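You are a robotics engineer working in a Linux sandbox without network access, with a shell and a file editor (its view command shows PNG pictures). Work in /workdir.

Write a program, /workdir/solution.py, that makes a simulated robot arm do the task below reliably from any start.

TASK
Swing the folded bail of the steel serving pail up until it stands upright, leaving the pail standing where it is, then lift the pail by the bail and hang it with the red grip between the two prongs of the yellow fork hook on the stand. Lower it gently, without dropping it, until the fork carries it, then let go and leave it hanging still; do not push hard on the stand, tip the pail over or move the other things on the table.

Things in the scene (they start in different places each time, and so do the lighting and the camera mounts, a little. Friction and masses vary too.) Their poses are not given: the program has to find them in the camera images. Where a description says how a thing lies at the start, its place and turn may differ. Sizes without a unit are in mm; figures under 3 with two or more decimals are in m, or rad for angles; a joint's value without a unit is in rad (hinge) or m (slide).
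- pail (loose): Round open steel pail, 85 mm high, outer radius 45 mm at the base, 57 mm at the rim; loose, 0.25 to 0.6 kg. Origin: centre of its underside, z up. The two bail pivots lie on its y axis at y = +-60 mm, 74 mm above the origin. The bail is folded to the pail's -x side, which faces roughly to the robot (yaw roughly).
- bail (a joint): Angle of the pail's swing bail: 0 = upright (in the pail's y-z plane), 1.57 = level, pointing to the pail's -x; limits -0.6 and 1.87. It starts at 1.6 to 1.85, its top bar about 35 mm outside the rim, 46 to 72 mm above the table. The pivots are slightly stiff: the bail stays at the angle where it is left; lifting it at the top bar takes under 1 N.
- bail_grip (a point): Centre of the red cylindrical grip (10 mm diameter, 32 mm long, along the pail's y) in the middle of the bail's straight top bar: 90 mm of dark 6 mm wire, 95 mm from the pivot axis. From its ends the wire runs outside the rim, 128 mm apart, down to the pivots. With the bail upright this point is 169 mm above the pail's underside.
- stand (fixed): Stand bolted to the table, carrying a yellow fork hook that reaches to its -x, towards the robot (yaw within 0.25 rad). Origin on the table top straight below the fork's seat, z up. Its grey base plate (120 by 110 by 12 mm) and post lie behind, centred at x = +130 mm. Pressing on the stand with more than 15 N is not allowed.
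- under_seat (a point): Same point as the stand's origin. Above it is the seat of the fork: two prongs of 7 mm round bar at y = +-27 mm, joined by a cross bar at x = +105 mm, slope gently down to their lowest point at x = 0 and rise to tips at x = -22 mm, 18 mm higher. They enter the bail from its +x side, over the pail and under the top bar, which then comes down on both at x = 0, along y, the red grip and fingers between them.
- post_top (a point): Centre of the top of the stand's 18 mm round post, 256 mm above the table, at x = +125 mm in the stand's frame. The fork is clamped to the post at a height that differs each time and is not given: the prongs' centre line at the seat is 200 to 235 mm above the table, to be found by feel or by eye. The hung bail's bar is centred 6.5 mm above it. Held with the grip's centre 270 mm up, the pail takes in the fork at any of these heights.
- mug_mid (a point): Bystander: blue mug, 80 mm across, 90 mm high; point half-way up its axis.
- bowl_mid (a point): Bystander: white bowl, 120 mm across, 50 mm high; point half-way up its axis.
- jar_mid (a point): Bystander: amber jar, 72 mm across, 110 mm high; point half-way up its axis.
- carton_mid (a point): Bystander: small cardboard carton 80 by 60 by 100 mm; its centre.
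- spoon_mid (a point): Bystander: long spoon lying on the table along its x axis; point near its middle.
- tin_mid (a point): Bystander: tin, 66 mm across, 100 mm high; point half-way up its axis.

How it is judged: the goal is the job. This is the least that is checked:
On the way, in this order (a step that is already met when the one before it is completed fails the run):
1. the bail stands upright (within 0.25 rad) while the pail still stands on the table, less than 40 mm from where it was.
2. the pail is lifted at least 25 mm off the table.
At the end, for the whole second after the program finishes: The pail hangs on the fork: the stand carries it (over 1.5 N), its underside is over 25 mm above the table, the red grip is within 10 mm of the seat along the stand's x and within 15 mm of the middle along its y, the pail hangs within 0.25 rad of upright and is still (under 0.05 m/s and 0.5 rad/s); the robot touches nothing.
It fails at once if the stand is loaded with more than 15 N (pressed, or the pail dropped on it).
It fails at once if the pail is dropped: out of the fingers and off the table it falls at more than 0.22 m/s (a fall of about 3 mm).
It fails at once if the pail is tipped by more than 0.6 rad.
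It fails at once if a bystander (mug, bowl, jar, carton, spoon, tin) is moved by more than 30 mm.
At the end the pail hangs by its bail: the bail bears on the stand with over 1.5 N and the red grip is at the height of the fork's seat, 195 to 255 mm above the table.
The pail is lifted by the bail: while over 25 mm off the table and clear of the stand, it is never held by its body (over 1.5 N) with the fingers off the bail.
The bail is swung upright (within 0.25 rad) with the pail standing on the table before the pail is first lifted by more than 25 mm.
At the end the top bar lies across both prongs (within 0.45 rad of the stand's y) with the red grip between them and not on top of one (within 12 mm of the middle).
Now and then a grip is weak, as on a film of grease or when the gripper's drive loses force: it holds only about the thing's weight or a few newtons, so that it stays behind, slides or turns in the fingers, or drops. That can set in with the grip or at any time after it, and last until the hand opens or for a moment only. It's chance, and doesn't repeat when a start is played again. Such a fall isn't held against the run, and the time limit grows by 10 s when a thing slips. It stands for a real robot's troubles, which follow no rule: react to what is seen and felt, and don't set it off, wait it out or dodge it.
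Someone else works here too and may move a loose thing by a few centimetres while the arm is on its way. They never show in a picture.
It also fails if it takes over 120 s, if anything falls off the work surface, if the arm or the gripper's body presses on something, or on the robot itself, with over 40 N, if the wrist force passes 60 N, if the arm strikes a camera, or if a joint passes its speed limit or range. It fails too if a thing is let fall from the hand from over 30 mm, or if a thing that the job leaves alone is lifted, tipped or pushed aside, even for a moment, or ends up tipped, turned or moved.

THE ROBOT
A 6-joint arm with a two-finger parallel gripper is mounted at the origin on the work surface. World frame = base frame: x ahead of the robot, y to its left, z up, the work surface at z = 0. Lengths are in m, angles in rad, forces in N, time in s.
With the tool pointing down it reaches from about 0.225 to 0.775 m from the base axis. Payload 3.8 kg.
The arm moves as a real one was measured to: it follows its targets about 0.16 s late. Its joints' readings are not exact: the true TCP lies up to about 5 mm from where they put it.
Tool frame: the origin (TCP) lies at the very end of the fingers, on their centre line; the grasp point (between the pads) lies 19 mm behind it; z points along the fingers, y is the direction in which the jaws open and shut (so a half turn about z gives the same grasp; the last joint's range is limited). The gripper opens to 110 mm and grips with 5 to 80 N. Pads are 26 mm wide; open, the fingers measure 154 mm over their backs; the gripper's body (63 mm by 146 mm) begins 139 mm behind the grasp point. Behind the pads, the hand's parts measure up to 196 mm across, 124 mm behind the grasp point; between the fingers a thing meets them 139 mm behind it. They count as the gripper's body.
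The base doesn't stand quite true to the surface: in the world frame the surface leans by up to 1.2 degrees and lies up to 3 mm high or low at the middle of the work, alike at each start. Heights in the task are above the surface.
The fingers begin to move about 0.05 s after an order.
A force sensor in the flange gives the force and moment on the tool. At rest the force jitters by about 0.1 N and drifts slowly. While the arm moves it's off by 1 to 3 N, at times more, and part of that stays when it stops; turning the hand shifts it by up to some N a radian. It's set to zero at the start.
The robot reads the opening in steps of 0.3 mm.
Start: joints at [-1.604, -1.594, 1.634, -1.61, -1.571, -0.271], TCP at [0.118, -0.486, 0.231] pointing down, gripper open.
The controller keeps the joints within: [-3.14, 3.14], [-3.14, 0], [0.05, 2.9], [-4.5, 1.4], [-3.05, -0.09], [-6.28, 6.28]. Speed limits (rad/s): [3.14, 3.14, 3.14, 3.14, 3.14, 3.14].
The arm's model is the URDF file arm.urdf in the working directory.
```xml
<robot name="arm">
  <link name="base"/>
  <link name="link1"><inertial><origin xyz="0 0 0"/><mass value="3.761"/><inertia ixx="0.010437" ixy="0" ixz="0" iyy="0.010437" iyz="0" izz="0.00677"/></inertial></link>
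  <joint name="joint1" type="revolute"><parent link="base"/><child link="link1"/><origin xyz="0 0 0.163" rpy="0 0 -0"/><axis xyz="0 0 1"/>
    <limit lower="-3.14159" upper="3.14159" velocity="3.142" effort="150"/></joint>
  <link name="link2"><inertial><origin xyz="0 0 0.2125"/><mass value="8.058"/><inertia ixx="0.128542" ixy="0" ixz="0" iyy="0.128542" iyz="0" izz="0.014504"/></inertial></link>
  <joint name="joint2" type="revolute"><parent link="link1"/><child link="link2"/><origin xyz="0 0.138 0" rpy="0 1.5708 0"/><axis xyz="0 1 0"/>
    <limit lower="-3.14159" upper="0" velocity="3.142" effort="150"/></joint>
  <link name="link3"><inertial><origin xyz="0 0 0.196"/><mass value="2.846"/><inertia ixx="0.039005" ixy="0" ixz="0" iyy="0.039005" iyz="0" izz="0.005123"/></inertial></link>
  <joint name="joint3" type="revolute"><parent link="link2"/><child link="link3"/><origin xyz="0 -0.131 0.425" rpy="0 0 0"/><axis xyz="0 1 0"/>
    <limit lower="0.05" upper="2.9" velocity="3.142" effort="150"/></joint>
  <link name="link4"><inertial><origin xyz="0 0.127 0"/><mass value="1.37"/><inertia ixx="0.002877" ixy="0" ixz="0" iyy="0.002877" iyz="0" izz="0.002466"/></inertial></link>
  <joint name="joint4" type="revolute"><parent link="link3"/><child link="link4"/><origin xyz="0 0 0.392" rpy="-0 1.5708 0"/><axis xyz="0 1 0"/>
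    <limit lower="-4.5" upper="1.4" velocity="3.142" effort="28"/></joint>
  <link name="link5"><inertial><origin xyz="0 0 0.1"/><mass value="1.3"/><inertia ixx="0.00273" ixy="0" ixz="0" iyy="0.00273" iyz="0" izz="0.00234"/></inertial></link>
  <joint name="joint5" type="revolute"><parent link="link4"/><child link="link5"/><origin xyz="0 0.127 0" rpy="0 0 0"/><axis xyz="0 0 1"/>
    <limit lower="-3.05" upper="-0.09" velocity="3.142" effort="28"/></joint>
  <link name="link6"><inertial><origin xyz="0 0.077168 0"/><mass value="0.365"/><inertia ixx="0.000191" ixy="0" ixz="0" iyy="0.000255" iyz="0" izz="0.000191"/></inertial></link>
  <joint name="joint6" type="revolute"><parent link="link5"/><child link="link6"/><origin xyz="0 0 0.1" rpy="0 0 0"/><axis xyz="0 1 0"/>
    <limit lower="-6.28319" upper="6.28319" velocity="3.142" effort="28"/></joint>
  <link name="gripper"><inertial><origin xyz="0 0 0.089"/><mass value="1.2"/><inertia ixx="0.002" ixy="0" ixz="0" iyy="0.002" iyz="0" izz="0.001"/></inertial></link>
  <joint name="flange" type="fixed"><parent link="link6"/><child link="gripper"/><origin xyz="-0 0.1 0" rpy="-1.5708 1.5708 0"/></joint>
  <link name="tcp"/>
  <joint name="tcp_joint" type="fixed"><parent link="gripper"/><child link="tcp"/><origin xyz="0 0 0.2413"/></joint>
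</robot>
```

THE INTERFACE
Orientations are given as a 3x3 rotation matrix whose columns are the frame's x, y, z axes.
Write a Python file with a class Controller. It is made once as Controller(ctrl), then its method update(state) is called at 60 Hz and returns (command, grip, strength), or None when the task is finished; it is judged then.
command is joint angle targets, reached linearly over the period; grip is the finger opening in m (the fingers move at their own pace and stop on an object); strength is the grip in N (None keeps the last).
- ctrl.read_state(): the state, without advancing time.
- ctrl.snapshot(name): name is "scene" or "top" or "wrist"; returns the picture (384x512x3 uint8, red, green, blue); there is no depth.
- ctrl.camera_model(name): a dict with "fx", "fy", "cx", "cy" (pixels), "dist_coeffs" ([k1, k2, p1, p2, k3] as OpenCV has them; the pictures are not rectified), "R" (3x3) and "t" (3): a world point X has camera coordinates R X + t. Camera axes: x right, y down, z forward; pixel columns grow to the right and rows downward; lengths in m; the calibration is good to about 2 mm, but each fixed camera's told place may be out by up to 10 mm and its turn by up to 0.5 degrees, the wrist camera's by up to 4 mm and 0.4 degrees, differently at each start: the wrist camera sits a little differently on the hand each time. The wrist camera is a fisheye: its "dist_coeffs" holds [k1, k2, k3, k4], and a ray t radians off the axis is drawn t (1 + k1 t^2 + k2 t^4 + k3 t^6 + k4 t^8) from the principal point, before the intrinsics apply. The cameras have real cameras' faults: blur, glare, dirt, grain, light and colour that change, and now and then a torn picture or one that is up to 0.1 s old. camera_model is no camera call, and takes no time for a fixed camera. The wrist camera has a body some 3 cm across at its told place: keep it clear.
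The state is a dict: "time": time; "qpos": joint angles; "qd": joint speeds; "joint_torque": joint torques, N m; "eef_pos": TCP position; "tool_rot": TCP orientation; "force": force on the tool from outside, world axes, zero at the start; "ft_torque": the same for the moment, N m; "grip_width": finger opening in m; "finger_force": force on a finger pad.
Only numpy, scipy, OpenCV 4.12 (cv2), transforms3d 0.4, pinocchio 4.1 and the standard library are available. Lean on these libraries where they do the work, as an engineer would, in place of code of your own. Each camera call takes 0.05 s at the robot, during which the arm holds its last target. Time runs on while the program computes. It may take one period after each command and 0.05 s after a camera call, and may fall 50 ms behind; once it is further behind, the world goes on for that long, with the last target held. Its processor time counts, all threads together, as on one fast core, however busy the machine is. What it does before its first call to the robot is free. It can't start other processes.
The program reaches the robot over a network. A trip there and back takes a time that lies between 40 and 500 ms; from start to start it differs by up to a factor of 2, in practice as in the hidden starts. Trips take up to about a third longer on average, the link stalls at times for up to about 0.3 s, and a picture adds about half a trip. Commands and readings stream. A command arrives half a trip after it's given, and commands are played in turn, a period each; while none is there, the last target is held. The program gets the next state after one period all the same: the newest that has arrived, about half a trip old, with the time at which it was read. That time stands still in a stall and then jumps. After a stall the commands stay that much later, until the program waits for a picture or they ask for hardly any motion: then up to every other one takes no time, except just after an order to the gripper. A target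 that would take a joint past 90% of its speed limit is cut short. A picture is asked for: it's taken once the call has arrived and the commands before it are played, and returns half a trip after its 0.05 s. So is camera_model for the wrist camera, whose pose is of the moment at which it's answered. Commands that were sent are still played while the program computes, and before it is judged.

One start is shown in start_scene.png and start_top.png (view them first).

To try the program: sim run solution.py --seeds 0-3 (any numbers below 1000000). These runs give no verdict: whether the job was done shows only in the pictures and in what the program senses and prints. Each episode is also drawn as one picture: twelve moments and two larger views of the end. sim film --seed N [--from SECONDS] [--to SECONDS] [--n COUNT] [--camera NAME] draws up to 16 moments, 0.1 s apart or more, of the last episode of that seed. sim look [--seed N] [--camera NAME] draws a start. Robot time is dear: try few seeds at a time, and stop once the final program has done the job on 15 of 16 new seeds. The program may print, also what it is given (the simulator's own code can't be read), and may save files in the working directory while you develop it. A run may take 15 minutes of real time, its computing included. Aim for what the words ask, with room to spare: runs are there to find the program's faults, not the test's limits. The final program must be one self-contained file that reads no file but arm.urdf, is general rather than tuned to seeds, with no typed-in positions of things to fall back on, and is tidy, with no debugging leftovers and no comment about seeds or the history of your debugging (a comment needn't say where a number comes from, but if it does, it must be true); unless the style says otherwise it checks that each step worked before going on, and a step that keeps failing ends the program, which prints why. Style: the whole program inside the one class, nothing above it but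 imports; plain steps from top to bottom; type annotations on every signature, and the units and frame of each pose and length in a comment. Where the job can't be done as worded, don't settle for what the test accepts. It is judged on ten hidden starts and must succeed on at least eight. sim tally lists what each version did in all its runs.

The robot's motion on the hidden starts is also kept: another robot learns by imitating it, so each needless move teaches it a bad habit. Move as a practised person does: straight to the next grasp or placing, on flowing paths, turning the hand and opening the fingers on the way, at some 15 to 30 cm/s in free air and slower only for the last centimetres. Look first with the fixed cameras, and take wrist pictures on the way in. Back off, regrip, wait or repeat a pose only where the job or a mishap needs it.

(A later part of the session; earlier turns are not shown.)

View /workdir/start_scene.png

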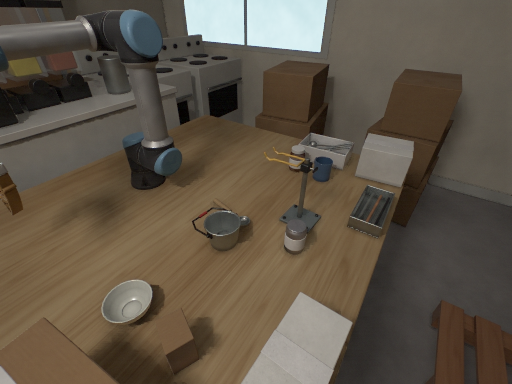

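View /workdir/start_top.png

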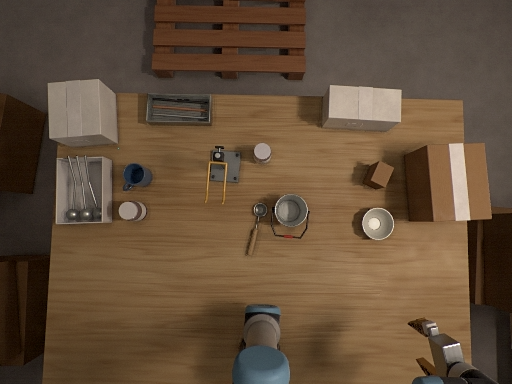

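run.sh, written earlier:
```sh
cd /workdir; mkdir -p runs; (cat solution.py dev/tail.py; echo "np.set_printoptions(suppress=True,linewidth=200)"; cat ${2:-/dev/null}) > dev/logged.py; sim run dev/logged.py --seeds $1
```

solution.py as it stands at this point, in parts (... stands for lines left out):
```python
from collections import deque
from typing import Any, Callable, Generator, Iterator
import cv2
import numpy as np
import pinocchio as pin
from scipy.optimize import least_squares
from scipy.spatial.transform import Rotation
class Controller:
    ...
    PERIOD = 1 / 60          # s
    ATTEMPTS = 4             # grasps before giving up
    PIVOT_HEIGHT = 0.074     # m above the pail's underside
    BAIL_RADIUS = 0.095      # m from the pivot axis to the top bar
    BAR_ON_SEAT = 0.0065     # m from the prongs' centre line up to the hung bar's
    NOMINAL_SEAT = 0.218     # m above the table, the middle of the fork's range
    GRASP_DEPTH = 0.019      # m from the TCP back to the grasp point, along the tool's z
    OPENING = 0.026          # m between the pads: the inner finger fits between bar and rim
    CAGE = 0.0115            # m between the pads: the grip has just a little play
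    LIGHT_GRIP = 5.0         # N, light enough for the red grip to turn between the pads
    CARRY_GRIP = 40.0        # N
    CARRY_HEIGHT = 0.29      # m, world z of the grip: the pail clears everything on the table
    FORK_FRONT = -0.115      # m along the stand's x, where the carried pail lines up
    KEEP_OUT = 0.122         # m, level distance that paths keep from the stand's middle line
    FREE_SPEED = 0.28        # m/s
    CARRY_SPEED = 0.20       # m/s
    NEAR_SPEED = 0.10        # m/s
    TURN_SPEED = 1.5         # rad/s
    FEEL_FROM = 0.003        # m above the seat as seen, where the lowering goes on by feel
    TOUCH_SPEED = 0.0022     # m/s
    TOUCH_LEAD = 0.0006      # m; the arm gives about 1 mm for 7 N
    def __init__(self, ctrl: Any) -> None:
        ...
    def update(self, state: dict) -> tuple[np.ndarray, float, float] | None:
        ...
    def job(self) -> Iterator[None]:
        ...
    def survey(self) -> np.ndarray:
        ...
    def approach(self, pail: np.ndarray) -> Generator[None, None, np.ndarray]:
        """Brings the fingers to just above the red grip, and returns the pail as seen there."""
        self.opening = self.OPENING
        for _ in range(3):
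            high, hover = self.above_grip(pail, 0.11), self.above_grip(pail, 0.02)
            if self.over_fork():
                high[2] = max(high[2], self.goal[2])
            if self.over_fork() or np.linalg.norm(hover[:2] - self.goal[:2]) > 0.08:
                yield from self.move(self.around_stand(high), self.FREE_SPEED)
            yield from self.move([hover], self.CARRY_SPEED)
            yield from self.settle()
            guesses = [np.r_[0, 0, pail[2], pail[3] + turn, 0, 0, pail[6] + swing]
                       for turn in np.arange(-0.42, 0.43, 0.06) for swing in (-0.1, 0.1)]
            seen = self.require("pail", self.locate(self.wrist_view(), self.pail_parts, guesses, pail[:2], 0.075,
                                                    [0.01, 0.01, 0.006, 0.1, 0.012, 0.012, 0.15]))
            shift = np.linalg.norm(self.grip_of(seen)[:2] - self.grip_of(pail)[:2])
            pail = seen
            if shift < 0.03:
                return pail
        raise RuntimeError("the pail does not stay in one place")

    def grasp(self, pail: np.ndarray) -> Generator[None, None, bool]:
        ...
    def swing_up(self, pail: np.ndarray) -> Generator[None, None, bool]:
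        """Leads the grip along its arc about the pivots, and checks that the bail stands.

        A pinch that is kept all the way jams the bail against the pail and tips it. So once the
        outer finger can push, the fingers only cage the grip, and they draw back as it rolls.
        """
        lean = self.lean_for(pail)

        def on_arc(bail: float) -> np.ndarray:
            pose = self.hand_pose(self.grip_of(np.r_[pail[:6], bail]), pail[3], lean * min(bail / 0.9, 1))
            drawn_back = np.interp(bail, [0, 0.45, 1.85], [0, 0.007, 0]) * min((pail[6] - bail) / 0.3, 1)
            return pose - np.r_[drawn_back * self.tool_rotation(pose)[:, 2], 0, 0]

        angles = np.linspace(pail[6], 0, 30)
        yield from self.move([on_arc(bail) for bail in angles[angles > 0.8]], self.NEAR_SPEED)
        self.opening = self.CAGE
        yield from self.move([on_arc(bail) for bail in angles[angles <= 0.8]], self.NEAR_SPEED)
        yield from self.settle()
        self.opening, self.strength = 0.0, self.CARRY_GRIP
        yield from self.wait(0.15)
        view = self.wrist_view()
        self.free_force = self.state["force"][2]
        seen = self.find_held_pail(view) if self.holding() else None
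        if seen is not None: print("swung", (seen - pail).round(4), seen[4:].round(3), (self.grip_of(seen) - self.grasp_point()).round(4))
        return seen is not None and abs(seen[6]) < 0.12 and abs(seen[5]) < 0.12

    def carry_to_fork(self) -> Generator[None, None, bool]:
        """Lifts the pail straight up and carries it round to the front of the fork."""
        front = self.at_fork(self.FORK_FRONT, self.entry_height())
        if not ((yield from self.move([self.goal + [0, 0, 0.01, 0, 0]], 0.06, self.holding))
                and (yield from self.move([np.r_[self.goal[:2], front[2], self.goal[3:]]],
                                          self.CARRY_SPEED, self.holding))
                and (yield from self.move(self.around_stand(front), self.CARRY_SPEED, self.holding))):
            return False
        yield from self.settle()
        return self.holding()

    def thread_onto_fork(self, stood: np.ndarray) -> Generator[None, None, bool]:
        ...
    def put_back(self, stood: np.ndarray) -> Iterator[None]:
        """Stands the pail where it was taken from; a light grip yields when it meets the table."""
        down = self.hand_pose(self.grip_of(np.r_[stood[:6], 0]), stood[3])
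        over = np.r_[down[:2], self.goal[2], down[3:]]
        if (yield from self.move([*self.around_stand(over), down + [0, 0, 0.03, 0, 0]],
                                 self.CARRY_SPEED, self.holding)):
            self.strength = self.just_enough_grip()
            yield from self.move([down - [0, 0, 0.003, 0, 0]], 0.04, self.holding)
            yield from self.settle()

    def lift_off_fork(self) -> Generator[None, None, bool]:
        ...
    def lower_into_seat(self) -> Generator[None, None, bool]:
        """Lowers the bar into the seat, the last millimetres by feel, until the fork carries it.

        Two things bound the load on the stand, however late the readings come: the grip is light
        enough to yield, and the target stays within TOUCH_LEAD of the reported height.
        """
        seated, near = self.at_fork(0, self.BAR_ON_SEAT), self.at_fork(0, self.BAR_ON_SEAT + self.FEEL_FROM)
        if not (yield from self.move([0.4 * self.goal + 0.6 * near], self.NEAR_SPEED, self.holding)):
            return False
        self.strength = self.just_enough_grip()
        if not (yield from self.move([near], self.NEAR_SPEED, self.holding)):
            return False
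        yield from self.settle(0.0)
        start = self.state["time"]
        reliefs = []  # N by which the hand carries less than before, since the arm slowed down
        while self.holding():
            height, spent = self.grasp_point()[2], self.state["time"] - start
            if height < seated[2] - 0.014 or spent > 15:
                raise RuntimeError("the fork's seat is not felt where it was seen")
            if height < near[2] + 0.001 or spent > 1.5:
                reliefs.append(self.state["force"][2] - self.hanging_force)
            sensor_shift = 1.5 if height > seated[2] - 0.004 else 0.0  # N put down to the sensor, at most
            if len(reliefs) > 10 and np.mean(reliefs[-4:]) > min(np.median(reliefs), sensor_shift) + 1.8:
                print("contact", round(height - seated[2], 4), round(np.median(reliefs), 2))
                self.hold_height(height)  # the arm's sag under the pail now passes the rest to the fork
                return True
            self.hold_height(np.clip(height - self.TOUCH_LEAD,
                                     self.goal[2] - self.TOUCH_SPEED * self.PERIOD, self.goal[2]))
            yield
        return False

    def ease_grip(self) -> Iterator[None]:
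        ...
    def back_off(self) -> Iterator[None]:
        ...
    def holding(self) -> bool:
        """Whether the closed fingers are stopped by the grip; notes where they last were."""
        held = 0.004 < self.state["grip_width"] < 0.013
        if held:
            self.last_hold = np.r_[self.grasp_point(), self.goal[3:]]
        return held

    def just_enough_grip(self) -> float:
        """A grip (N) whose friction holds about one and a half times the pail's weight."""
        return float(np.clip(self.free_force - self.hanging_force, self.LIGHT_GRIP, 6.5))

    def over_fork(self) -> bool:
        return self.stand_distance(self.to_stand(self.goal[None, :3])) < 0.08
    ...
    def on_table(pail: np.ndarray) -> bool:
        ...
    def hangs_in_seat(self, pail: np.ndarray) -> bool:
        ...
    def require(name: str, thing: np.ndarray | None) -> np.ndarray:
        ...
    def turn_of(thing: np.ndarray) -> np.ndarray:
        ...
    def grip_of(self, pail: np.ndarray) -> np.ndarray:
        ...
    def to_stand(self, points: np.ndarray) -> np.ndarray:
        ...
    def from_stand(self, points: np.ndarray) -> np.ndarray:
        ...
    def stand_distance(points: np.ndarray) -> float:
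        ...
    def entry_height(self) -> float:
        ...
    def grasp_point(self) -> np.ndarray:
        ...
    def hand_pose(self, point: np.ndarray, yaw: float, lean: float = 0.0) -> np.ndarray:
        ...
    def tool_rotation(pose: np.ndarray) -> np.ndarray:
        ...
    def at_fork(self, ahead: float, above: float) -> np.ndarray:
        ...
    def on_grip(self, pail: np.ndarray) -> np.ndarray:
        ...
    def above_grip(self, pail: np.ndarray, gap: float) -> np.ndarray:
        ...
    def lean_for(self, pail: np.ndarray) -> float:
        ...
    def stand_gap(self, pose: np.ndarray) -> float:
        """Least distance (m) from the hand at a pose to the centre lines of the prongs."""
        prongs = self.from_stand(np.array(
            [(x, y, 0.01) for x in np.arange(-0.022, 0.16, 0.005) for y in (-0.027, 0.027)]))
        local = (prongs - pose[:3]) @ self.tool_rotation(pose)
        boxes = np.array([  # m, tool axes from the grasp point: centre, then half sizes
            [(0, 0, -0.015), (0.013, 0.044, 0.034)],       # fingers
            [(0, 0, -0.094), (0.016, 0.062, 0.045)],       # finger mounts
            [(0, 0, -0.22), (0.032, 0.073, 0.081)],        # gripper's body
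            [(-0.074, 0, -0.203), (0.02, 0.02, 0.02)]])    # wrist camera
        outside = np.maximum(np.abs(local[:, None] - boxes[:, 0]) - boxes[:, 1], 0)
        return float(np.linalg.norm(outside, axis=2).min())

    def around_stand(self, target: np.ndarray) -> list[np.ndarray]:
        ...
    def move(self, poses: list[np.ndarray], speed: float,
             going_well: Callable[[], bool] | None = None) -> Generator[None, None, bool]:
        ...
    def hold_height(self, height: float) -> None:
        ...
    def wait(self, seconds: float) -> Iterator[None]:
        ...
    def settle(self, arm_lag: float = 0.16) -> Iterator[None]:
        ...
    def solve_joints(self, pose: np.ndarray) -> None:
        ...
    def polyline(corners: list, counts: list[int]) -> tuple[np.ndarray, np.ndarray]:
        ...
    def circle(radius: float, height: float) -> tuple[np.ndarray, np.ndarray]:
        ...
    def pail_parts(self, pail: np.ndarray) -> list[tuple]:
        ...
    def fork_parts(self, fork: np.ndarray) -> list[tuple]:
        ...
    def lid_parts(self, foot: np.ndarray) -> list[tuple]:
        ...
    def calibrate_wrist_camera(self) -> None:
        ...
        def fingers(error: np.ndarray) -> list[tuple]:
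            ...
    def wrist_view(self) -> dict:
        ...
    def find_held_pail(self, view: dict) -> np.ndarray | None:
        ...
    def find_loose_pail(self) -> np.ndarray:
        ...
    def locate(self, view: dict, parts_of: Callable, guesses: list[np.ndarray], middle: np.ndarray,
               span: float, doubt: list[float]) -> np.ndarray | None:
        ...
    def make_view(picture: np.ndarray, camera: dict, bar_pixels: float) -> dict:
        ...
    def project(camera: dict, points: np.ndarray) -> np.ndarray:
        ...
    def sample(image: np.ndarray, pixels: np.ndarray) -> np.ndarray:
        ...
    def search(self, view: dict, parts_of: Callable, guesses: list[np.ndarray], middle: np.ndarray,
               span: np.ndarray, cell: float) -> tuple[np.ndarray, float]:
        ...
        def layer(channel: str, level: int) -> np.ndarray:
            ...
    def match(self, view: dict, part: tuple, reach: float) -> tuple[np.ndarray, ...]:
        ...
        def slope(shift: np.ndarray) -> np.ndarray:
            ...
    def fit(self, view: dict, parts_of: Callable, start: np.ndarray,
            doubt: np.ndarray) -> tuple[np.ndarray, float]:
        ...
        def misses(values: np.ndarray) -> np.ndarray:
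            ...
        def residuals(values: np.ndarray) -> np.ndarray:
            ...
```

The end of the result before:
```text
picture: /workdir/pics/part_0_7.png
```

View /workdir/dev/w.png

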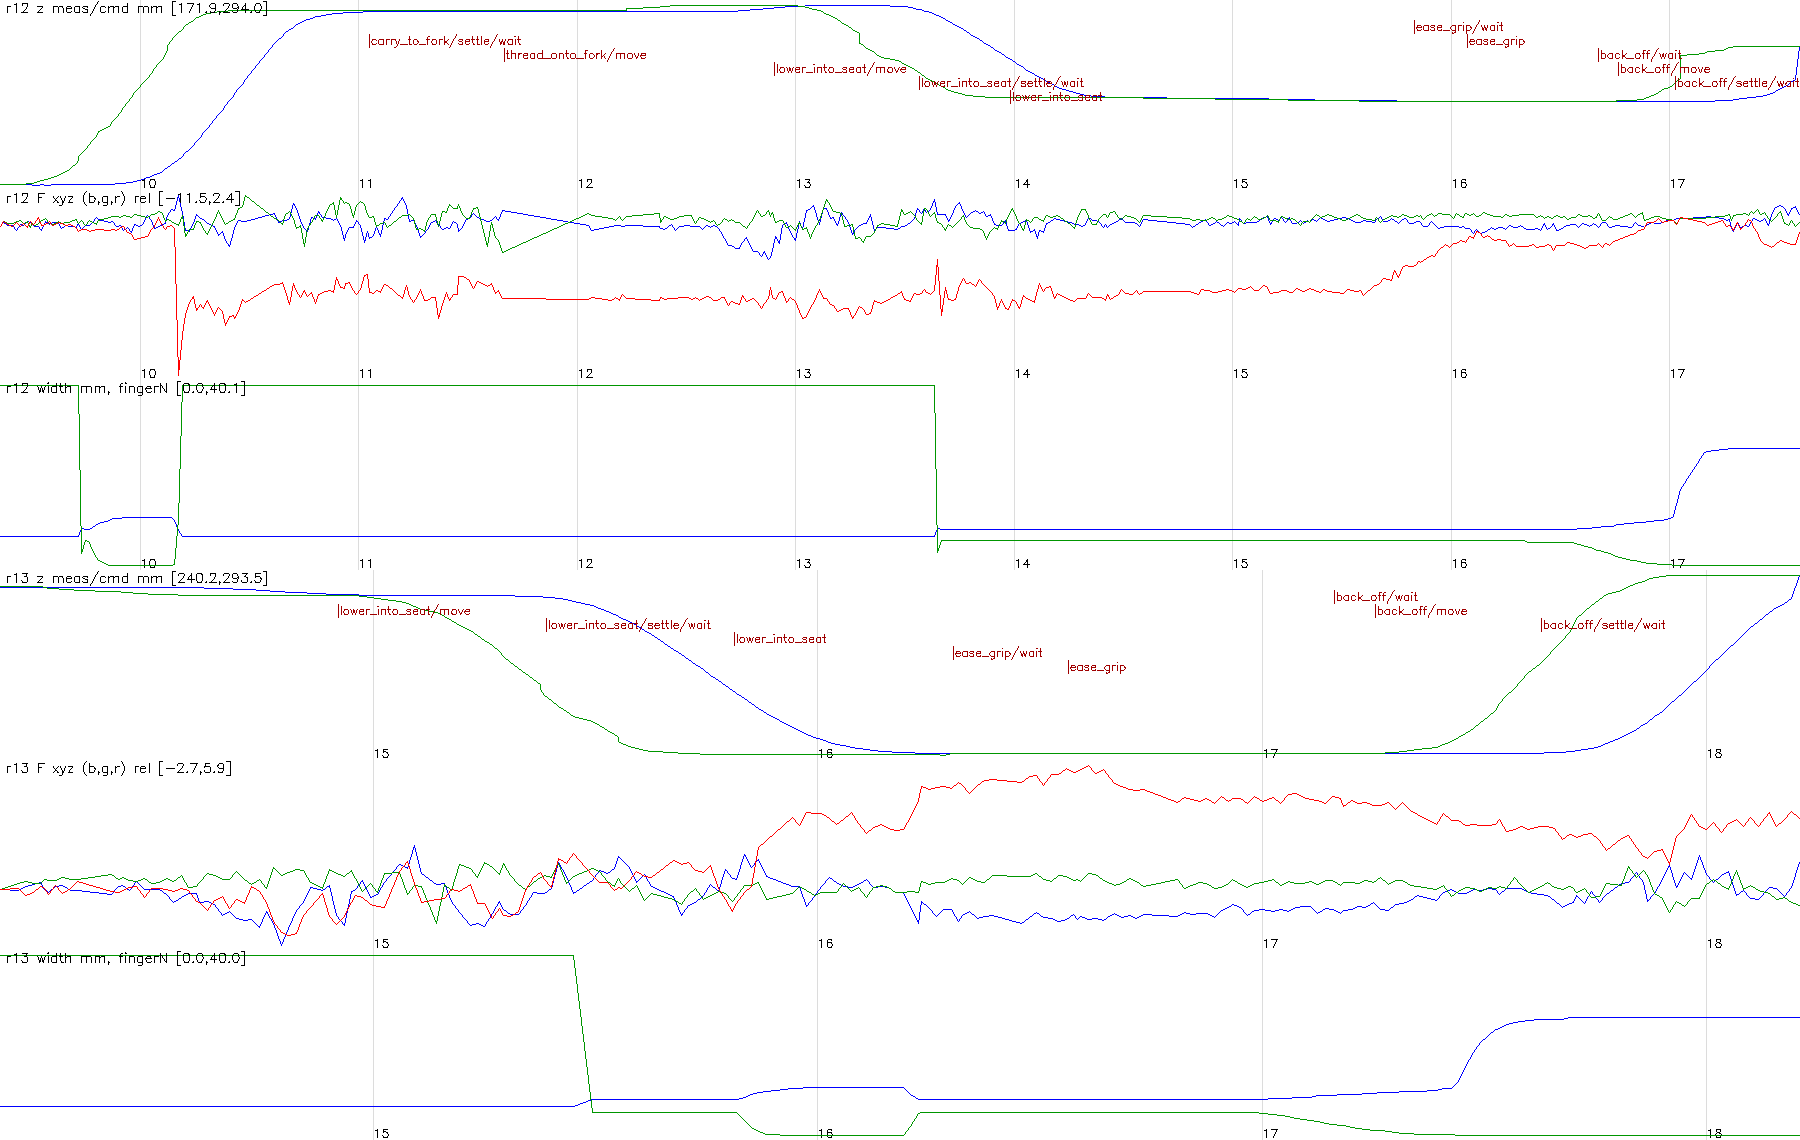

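```bash
cd /workdir; python3 - <<'E'
s=open('solution.py').read()
def rep(a,b):
    global s
    assert a in s,a
    s=s.replace(a,b)
rep("[0.01, 0.01, 0.006, 0.1, 0.012, 0.012, 0.15]","[0.01, 0.01, 0.006, 0.1, 0.006, 0.006, 0.15]")
rep('''            [(0, 0, -0.015), (0.013, 0.044, 0.034)],       # fingers
            [(0, 0, -0.094), (0.016, 0.062, 0.045)],       # finger mounts
''','''            [(0, 0, -0.033), (0.013, 0.052, 0.052)],       # fingers
            [(0, 0, -0.112), (0.02, 0.062, 0.027)],        # finger mounts
''')
rep('''        if not ((yield from self.move([self.goal + [0, 0, 0.01, 0, 0]], 0.06, self.holding))
''','''        under_prongs = max(self.to_stand(self.goal[:3])[0] + 0.05, 0) if self.over_fork() else 0  # m
        lift_off = self.from_stand(np.array([[0, 0, 0.01], [-under_prongs, 0, 0.01]])) - self.fork[:3]
        if not ((yield from self.move([self.goal + np.r_[step, 0, 0] for step in lift_off], 0.06, self.holding))
''')
rep('''        self.opening, self.strength = 0.0, self.CARRY_GRIP
        yield from self.wait(0.15)
''','''        self.opening, self.strength, self.last_hold = 0.0, self.CARRY_GRIP, self.goal
        yield from self.wait(0.15)
''')
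rep("seen = self.find_held_pail(view) if self.holding() else None","seen = self.find_held_pail(view) if self.holding() and self.gripping_firmly() else None")
rep('''        self.strength = self.just_enough_grip()
        if not (yield from self.move([near]''','''        if self.gripping_firmly() and self.grip_offset[2] > -0.005:  # a grip that has slid stays tight
            self.strength = self.just_enough_grip()
        if not (yield from self.move([near]''')
rep('''    def just_enough_grip(''','''    def gripping_firmly(self) -> bool:
        return self.state["finger_force"] > 0.5 * self.CARRY_GRIP

    def just_enough_grip(''')
open('solution.py','w').write(s)
E
bash dev/run.sh 12-21 | grep -v "survey\|drawn"
```

```text
seed 12: ran (22.28 s, 0.65 s of it while the program computed)
  peaks (forces smoothed over 0.04 s; joint_speed as a share of its limit): {'wrist_N': 3.82, 'joint_speed': 0.27}
  printed:
    mount [ 0.0025 -0.0003  0.0033  0.0038  0.0005  0.0001] 0.98
      see 4.55 [ 0.672 -0.084  0.     0.     0.     0.     1.82 ] 0.82 [ 0.6695 -0.0864  0.0024 -0.0014  0.0076 -0.0019  1.7915] 0.91
      see 9.31 [ 0.669 -0.09   0.002 -0.001  0.     0.     0.   ] 0.82 [ 0.6693 -0.0867  0.0017 -0.0172  0.0086  0.003   0.0005] 0.86
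    swung [-0.0002 -0.0003 -0.0007 -0.0157  0.001   0.0049 -1.791 ] [0.009 0.003 0.001] [ 0.0006 -0.0005 -0.0007]
      see 13.57 [ 0.418  0.345  0.111 -0.2    0.     0.     0.   ] 0.81 [ 0.4172  0.3417  0.1218 -0.2127  0.0081  0.0005  0.0059] 0.88
    slip [ 0.0003 -0.0001  0.0011] [-0.213  0.008  0.     0.006] W 3.0
      see 13.57 [ 0.525  0.32   0.208 -0.2    0.     0.   ] 1.0 [ 0.5254  0.319   0.2069 -0.186  -0.0044 -0.0038] 1.0
    contact -0.0014 0.05
      see 20.52 [ 0.525  0.317  0.044 -0.186  0.     0.     0.   ] 0.82 [ 0.524   0.3205  0.0445 -0.1953  0.0098  0.0045 -0.0055] 0.81
    final [-0.0004 -0.0005  0.    ] [-0.195  0.01   0.004 -0.006]
    Done: the pail hangs on the fork.
    saved 17
seed 13: ran (22.74 s, 0.69 s of it while the program computed)
  peaks (forces smoothed over 0.04 s; joint_speed as a share of its limit): {'wrist_N': 6.28, 'joint_speed': 0.26}; upsets: ['pail was moved 32 mm at 3.3 s']
  printed:
    mount [ 0.0014  0.0021  0.004  -0.0004  0.0031 -0.0021] 0.98
      see 4.38 [ 0.625 -0.16   0.     0.     0.     0.     1.82 ] 0.83 [ 0.6224 -0.1599  0.0013 -0.0094 -0.0005  0.0033  1.8397] 0.8
      see 5.62 [ 0.623 -0.161  0.001 -0.009  0.     0.     1.74 ] 0.72 [ 0.621  -0.1608  0.0028 -0.0023  0.0003  0.0057  1.8298] 0.87
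      see 10.46 [ 0.622 -0.159  0.003 -0.002  0.     0.     0.   ] 0.84 [ 0.6214 -0.1603  0.0014 -0.0104 -0.0005  0.0016 -0.0033] 0.94
    swung [ 0.0005  0.0006 -0.0014 -0.0081 -0.0008 -0.0041 -1.833 ] [-0.     0.002 -0.003] [ 0.0001  0.0007 -0.0014]
      see 14.65 [ 0.452  0.258  0.121 -0.24   0.     0.     0.   ] 0.61 [ 0.4498  0.2604  0.1197 -0.2452  0.0083  0.0097  0.0037] 0.71
    slip [ 0.0005  0.0007 -0.0008] [-0.245  0.008  0.01   0.004] W 5.6
      see 14.65 [ 0.556  0.233  0.208 -0.24   0.     0.   ] 1.0 [ 0.5526  0.2329  0.2135 -0.2438 -0.0056 -0.0099] 1.0
    contact -0.0005 1.12
      see 20.97 [ 0.552  0.232  0.051 -0.244  0.     0.     0.   ] 0.73 [ 0.5512  0.2336  0.0512 -0.244   0.0034  0.0031 -0.0073] 0.79
    final [-0.0003 -0.0002  0.0002] [-0.244  0.003  0.003 -0.007]
    Done: the pail hangs on the fork.
    saved 16
seed 14: ran (20.24 s, 0.56 s of it while the program computed)
  peaks (forces smoothed over 0.04 s; joint_speed as a share of its limit): {'wrist_N': 6.22, 'joint_speed': 0.2}
  printed:
    mount [-0.0001  0.001   0.0012  0.004   0.001   0.0014] 1.0
      see 3.75 [ 0.575 -0.133  0.     0.35   0.     0.     1.82 ] 0.75 [ 0.5687 -0.1356  0.0057  0.3923  0.0037  0.0037  1.6857] 0.85
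      see 8.15 [ 0.57  -0.138  0.006  0.392  0.     0.     0.   ] 0.77 [ 0.5686 -0.134   0.0028  0.3884  0.0153  0.0316  0.0552] 0.84
    swung [-0.0001  0.0016 -0.0029 -0.0039  0.0115  0.0279 -1.6305] [0.015 0.032 0.055] [ 0.0001 -0.0004 -0.003 ]
      see 11.86 [0.448 0.247 0.121 0.12  0.    0.    0.   ] 0.77 [0.4469 0.2484 0.1181 0.1188 0.0028 0.0381 0.0614] 0.82
    slip [ 0.      0.0011 -0.0025] [0.119 0.003 0.038 0.061] W 5.2
      see 11.86 [0.564 0.255 0.228 0.15  0.    0.   ] 0.9 [ 0.5602  0.2534  0.2317  0.1134  0.0015 -0.0099] 0.86
    contact -0.0019 0.67
      see 18.56 [0.558 0.252 0.069 0.113 0.    0.    0.   ] 0.83 [0.5595 0.2533 0.0693 0.1141 0.0054 0.0165 0.0269] 0.88
    final [-0.0005 -0.0009  0.0001] [0.114 0.005 0.016 0.027]
    Done: the pail hangs on the fork.
    saved 14
seed 15: ran (24.77 s, 0.51 s of it while the program computed)
  peaks (forces smoothed over 0.04 s; joint_speed as a share of its limit): {'wrist_N': 4.63, 'joint_speed': 0.31}
  printed:
    mount [ 0.0024 -0.0037  0.0041  0.004  -0.0011  0.0044] 1.0
      see 5.44 [ 0.59   0.088  0.    -0.43   0.     0.     1.82 ] 0.75 [ 0.5891  0.0859 -0.0023 -0.4314  0.0007  0.0071  1.8508] 0.59
      see 10.74 [ 0.588  0.083 -0.002 -0.431  0.     0.     0.   ] 0.59 [ 0.5888  0.0857  0.0039 -0.4371 -0.0088 -0.0093 -0.0371] 0.88
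    swung [-0.0002 -0.0002  0.0062 -0.0057 -0.0095 -0.0164 -1.8879] [-0.009 -0.009 -0.037] [0.0012 0.001  0.0062]
      see 13.6 [ 0.49  -0.075  0.121 -0.08   0.     0.     0.   ] 0.63 [ 0.4891 -0.0739  0.1213 -0.0889  0.002   0.0154 -0.007 ] 0.85
    slip [0.0001 0.0002 0.0006] [-0.089  0.002  0.015 -0.007] W 3.2
      see 13.6 [ 0.601 -0.082  0.238 -0.08   0.     0.   ] 0.98 [ 0.6026 -0.0849  0.2324 -0.0534  0.0131 -0.0119] 0.93
    contact -0.0056 0.43
      see 23.05 [ 0.605 -0.085  0.07  -0.053  0.     0.     0.   ] 0.8 [ 0.6045 -0.0849  0.07   -0.0485 -0.0061 -0.0056  0.0033] 0.72
    final [0.0006 0.0011 0.0001] [-0.049 -0.006 -0.006  0.003]
    Done: the pail hangs on the fork.
    saved 15
seed 16: ran (23.35 s, 0.71 s of it while the program computed)
  peaks (forces smoothed over 0.04 s; joint_speed as a share of its limit): {'wrist_N': 6.68, 'joint_speed': 0.31}; upsets: ['pail was moved 20 mm at 3.1 s']
  printed:
    mount [-0.0006 -0.0009  0.0029 -0.0001  0.0004 -0.0009] 1.0
      see 4.15 [ 0.543 -0.083  0.     0.18   0.     0.     1.82 ] 0.56 [ 0.5422 -0.0852  0.002   0.1242  0.0098 -0.0053  1.8253] 0.96
      see 5.33 [ 0.543 -0.082  0.002  0.124  0.     0.     1.925] 0.77 [ 0.5401 -0.0854  0.0046  0.1211  0.0085  0.0006  1.7973] 0.98
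      see 10.07 [ 0.54  -0.083 -0.005  0.121  0.     0.     0.   ] 0.71 [ 0.5395 -0.0853  0.0021  0.1016  0.0133 -0.0002 -0.0139] 0.73
    swung [-0.0006  0.0001 -0.0025 -0.0195  0.0048 -0.0008 -1.8111] [ 0.013 -0.    -0.014] [ 0.0007 -0.0005 -0.0025]
      see 13.74 [0.386 0.255 0.111 0.2   0.    0.    0.   ] 0.76 [ 0.3859  0.2539  0.1168  0.185   0.0099 -0.0054 -0.0178] 0.72
    slip [ 0.0007 -0.0007 -0.0038] [ 0.185  0.01  -0.005 -0.018] W 5.5
      see 13.74 [0.503 0.29  0.208 0.2   0.    0.   ] 1.0 [ 0.4991  0.2885  0.2119  0.1821 -0.0012 -0.0121] 1.0
    contact -0.0035 0.02
      see 21.55 [0.499 0.289 0.049 0.182 0.    0.    0.   ] 0.78 [ 0.4983  0.2905  0.0495  0.1739  0.0107 -0.0056 -0.0113] 0.83
    final [-0.0003  0.0003  0.0001] [ 0.174  0.011 -0.006 -0.011]
    Done: the pail hangs on the fork.
    saved 20
seed 17: ran (24.8 s, 0.62 s of it while the program computed)
  peaks (forces smoothed over 0.04 s; joint_speed as a share of its limit): {'wrist_N': 4.66, 'joint_speed': 0.36}
  printed:
    mount [ 0.0035 -0.0009  0.0039 -0.0011  0.0029 -0.0038] 1.0
      see 5.21 [ 0.526  0.111  0.    -0.22   0.     0.     1.82 ] 0.59 [ 0.5246  0.1129  0.0012 -0.2362 -0.0041 -0.0055  1.6037] 0.92
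      see 10.03 [ 0.524  0.116  0.001 -0.236  0.     0.     0.   ] 0.76 [ 0.5232  0.1137  0.0026 -0.2467  0.0016 -0.0207 -0.035 ] 0.84
    swung [-0.0014  0.0008  0.0014 -0.0105  0.0057 -0.0151 -1.6387] [ 0.002 -0.021 -0.035] [-0.0009 -0.0004  0.0014]
      see 13.16 [ 0.427 -0.15   0.121  0.04   0.     0.     0.   ] 0.83 [ 0.4262 -0.1519  0.121   0.0283  0.0034  0.0063 -0.0104] 0.82
    slip [-0.0007 -0.0011  0.0003] [ 0.028  0.003  0.006 -0.01 ] W 3.0
      see 13.16 [ 0.548 -0.153  0.228  0.07   0.     0.   ] 1.0 [ 0.5539 -0.1555  0.2173  0.0567  0.0096 -0.011 ] 0.99
    contact -0.006 0.3
      see 23.02 [ 0.554 -0.154  0.055  0.057  0.     0.     0.   ] 0.85 [ 0.5539 -0.1557  0.0546  0.0534 -0.0132 -0.0117 -0.0227] 0.85
    final [ 0.0002  0.0021 -0.0002] [ 0.053 -0.013 -0.012 -0.023]
    Done: the pail hangs on the fork.
    saved 21
seed 18: ran (22.47 s, 0.62 s of it while the program computed)
  peaks (forces smoothed over 0.04 s; joint_speed as a share of its limit): {'wrist_N': 6.61, 'joint_speed': 0.45}; upsets: ['pail was moved 35 mm at 3.8 s']
  printed:
    mount [-0.0005 -0.0003  0.0015 -0.0002 -0.0001  0.0004] 1.0
      see 4.41 [ 0.644 -0.292  0.    -0.51   0.     0.     1.62 ] 0.36 [ 0.6568 -0.3    -0.0044 -0.5169 -0.0005 -0.      1.7693] 0.13
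      see 4.96 [ 0.61  -0.224  0.    -0.57   0.     0.     1.62 ] 0.36 [ 0.6101 -0.2282  0.0051 -0.5977 -0.     -0.0078  1.6088] 0.86
      see 6.15 [ 0.613 -0.227  0.005 -0.598  0.     0.     1.709] 0.82 [ 0.6104 -0.2277  0.0051 -0.5944  0.0028 -0.0031  1.6208] 0.94
      see 10.54 [ 0.612 -0.228  0.005 -0.594  0.     0.     0.   ] 0.73 [ 0.6113 -0.2293  0.0058 -0.6042 -0.     -0.0189 -0.0083] 0.9
    swung [ 0.0009 -0.0016  0.0006 -0.0098 -0.0029 -0.0157 -1.6291] [-0.    -0.019 -0.008] [-0.0003 -0.0001  0.0007]
      see 14.66 [0.47  0.238 0.121 0.04  0.    0.    0.   ] 0.6 [ 0.4696  0.2386  0.1219  0.0281  0.0017 -0.0176 -0.0218] 0.72
    slip [0.0007 0.0005 0.0014] [ 0.028  0.002 -0.018 -0.022] W 5.3
      see 14.66 [0.579 0.249 0.218 0.04  0.    0.   ] 1.0 [ 0.5788  0.248   0.2176  0.0406 -0.0131 -0.0138] 1.0
    contact 0.0006 1.07
      see 20.64 [0.579 0.246 0.055 0.041 0.    0.    0.   ] 0.81 [ 0.5779  0.248   0.0553  0.0391  0.0043 -0.0099 -0.0206] 0.66
    final [-0.0007 -0.0007  0.0001] [ 0.039  0.004 -0.01  -0.021]
    Done: the pail hangs on the fork.
    saved 19
seed 19: ran (21.74 s, 0.72 s of it while the program computed)
  peaks (forces smoothed over 0.04 s; joint_speed as a share of its limit): {'wrist_N': 6.6, 'joint_speed': 0.37}
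  printed:
    mount [ 0.0006 -0.0019  0.0013  0.0025  0.0032 -0.0024] 1.0
      see 4.15 [ 0.599 -0.151  0.    -0.35   0.     0.     1.82 ] 0.79 [ 0.5987 -0.1487  0.0023 -0.3146  0.0035  0.0011  1.7928] 0.92
      see 8.84 [ 0.601 -0.149  0.002 -0.315  0.     0.     0.   ] 0.78 [ 0.5992 -0.1483 -0.0011 -0.3324  0.005  -0.0029 -0.0074] 0.73
    swung [ 0.0006  0.0004 -0.0035 -0.0179  0.0015 -0.004  -1.8002] [ 0.005 -0.003 -0.007] [ 0.0005  0.0001 -0.0035]
      see 12.7 [0.392 0.217 0.121 0.04  0.    0.    0.   ] 0.72 [ 0.3892  0.2201  0.119   0.0324  0.0173 -0.002  -0.0141] 0.81
    slip [ 0.0004  0.0004 -0.0016] [ 0.032  0.017 -0.002 -0.014] W 5.4
      see 12.7 [0.497 0.214 0.238 0.01  0.    0.   ] 1.0 [ 0.4955  0.2137  0.2377  0.0257 -0.0081 -0.0112] 1.0
    contact -0.003 0.36
      see 19.95 [0.493 0.213 0.075 0.026 0.    0.    0.   ] 0.84 [ 0.4949  0.215   0.0753  0.0163  0.0054 -0.0077 -0.0164] 0.79
    final [-0.0003  0.0004  0.0001] [ 0.016  0.005 -0.008 -0.016]
    Done: the pail hangs on the fork.
    saved 18
seed 20: ran (6.29 s, 0.42 s of it while the program computed)
  peaks (forces smoothed over 0.04 s; joint_speed as a share of its limit): {'wrist_N': 2.17, 'joint_speed': 0.31}; upsets: ['pail was moved 26 mm at 2.9 s']
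  printed:
    mount [ 0.0013 -0.0005  0.0027  0.0011  0.0014  0.0038] 0.97
      see 3.86 [ 0.557 -0.194  0.    -0.02   0.     0.     1.82 ] 0.39 [ 0.5585 -0.19   -0.0021 -0.013  -0.0005  0.001   1.8703] 0.18
      see 4.34 [ 0.553 -0.17   0.     0.28   0.     0.     1.82 ] 0.39 [ 0.54   -0.1714  0.0085  0.3519  0.0003 -0.0017  1.5854] 0.36
      see 4.78 [ 0.555 -0.17   0.     0.28   0.     0.     1.82 ] 0.38 [ 0.5431 -0.1712  0.0055  0.3451 -0.0005 -0.0063  1.5976] 0.38
    Stopped: the wrist camera does not show the pail
    saved 22
seed 21: ran (25.07 s, 0.62 s of it while the program computed)
  peaks (forces smoothed over 0.04 s; joint_speed as a share of its limit): {'wrist_N': 4.44, 'joint_speed': 0.33}
  printed:
    mount [ 0.0026  0.0001  0.0032 -0.0001  0.0033  0.0006] 0.99
      see 5.89 [ 0.611  0.265  0.    -0.28   0.     0.     1.82 ] 0.79 [ 0.6092  0.267   0.0022 -0.3006  0.0001  0.0018  1.6807] 0.94
      see 10.86 [ 0.609  0.267  0.002 -0.301  0.     0.     0.   ] 0.85 [ 0.6096  0.2671  0.0026 -0.2881  0.0003  0.0218  0.0428] 0.73
    swung [ 0.0004  0.0001  0.0004  0.0125  0.0003  0.02   -1.6379] [0.    0.022 0.043] [-0.0002  0.0002  0.0004]
      see 15.35 [ 0.403 -0.243  0.121 -0.16   0.     0.     0.   ] 0.86 [ 0.4031 -0.242   0.1198 -0.1496  0.005   0.0318  0.0557] 0.69
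    slip [-0.0003 -0.0005 -0.001 ] [-0.15   0.005  0.032  0.056] W 3.9
      see 15.35 [ 0.507 -0.267  0.218 -0.19   0.     0.   ] 0.97 [ 0.511  -0.2664  0.2141 -0.1936  0.0091 -0.0168] 0.94
    contact -0.0032 0.79
      see 23.33 [ 0.513 -0.266  0.052 -0.194  0.     0.     0.   ] 0.84 [ 0.5123 -0.2667  0.0515 -0.1888 -0.0085  0.0069  0.0257] 0.73
    final [ 0.      0.0014 -0.0001] [-0.189 -0.008  0.007  0.026]
    Done: the pail hangs on the fork.
    saved 23
10 run
```

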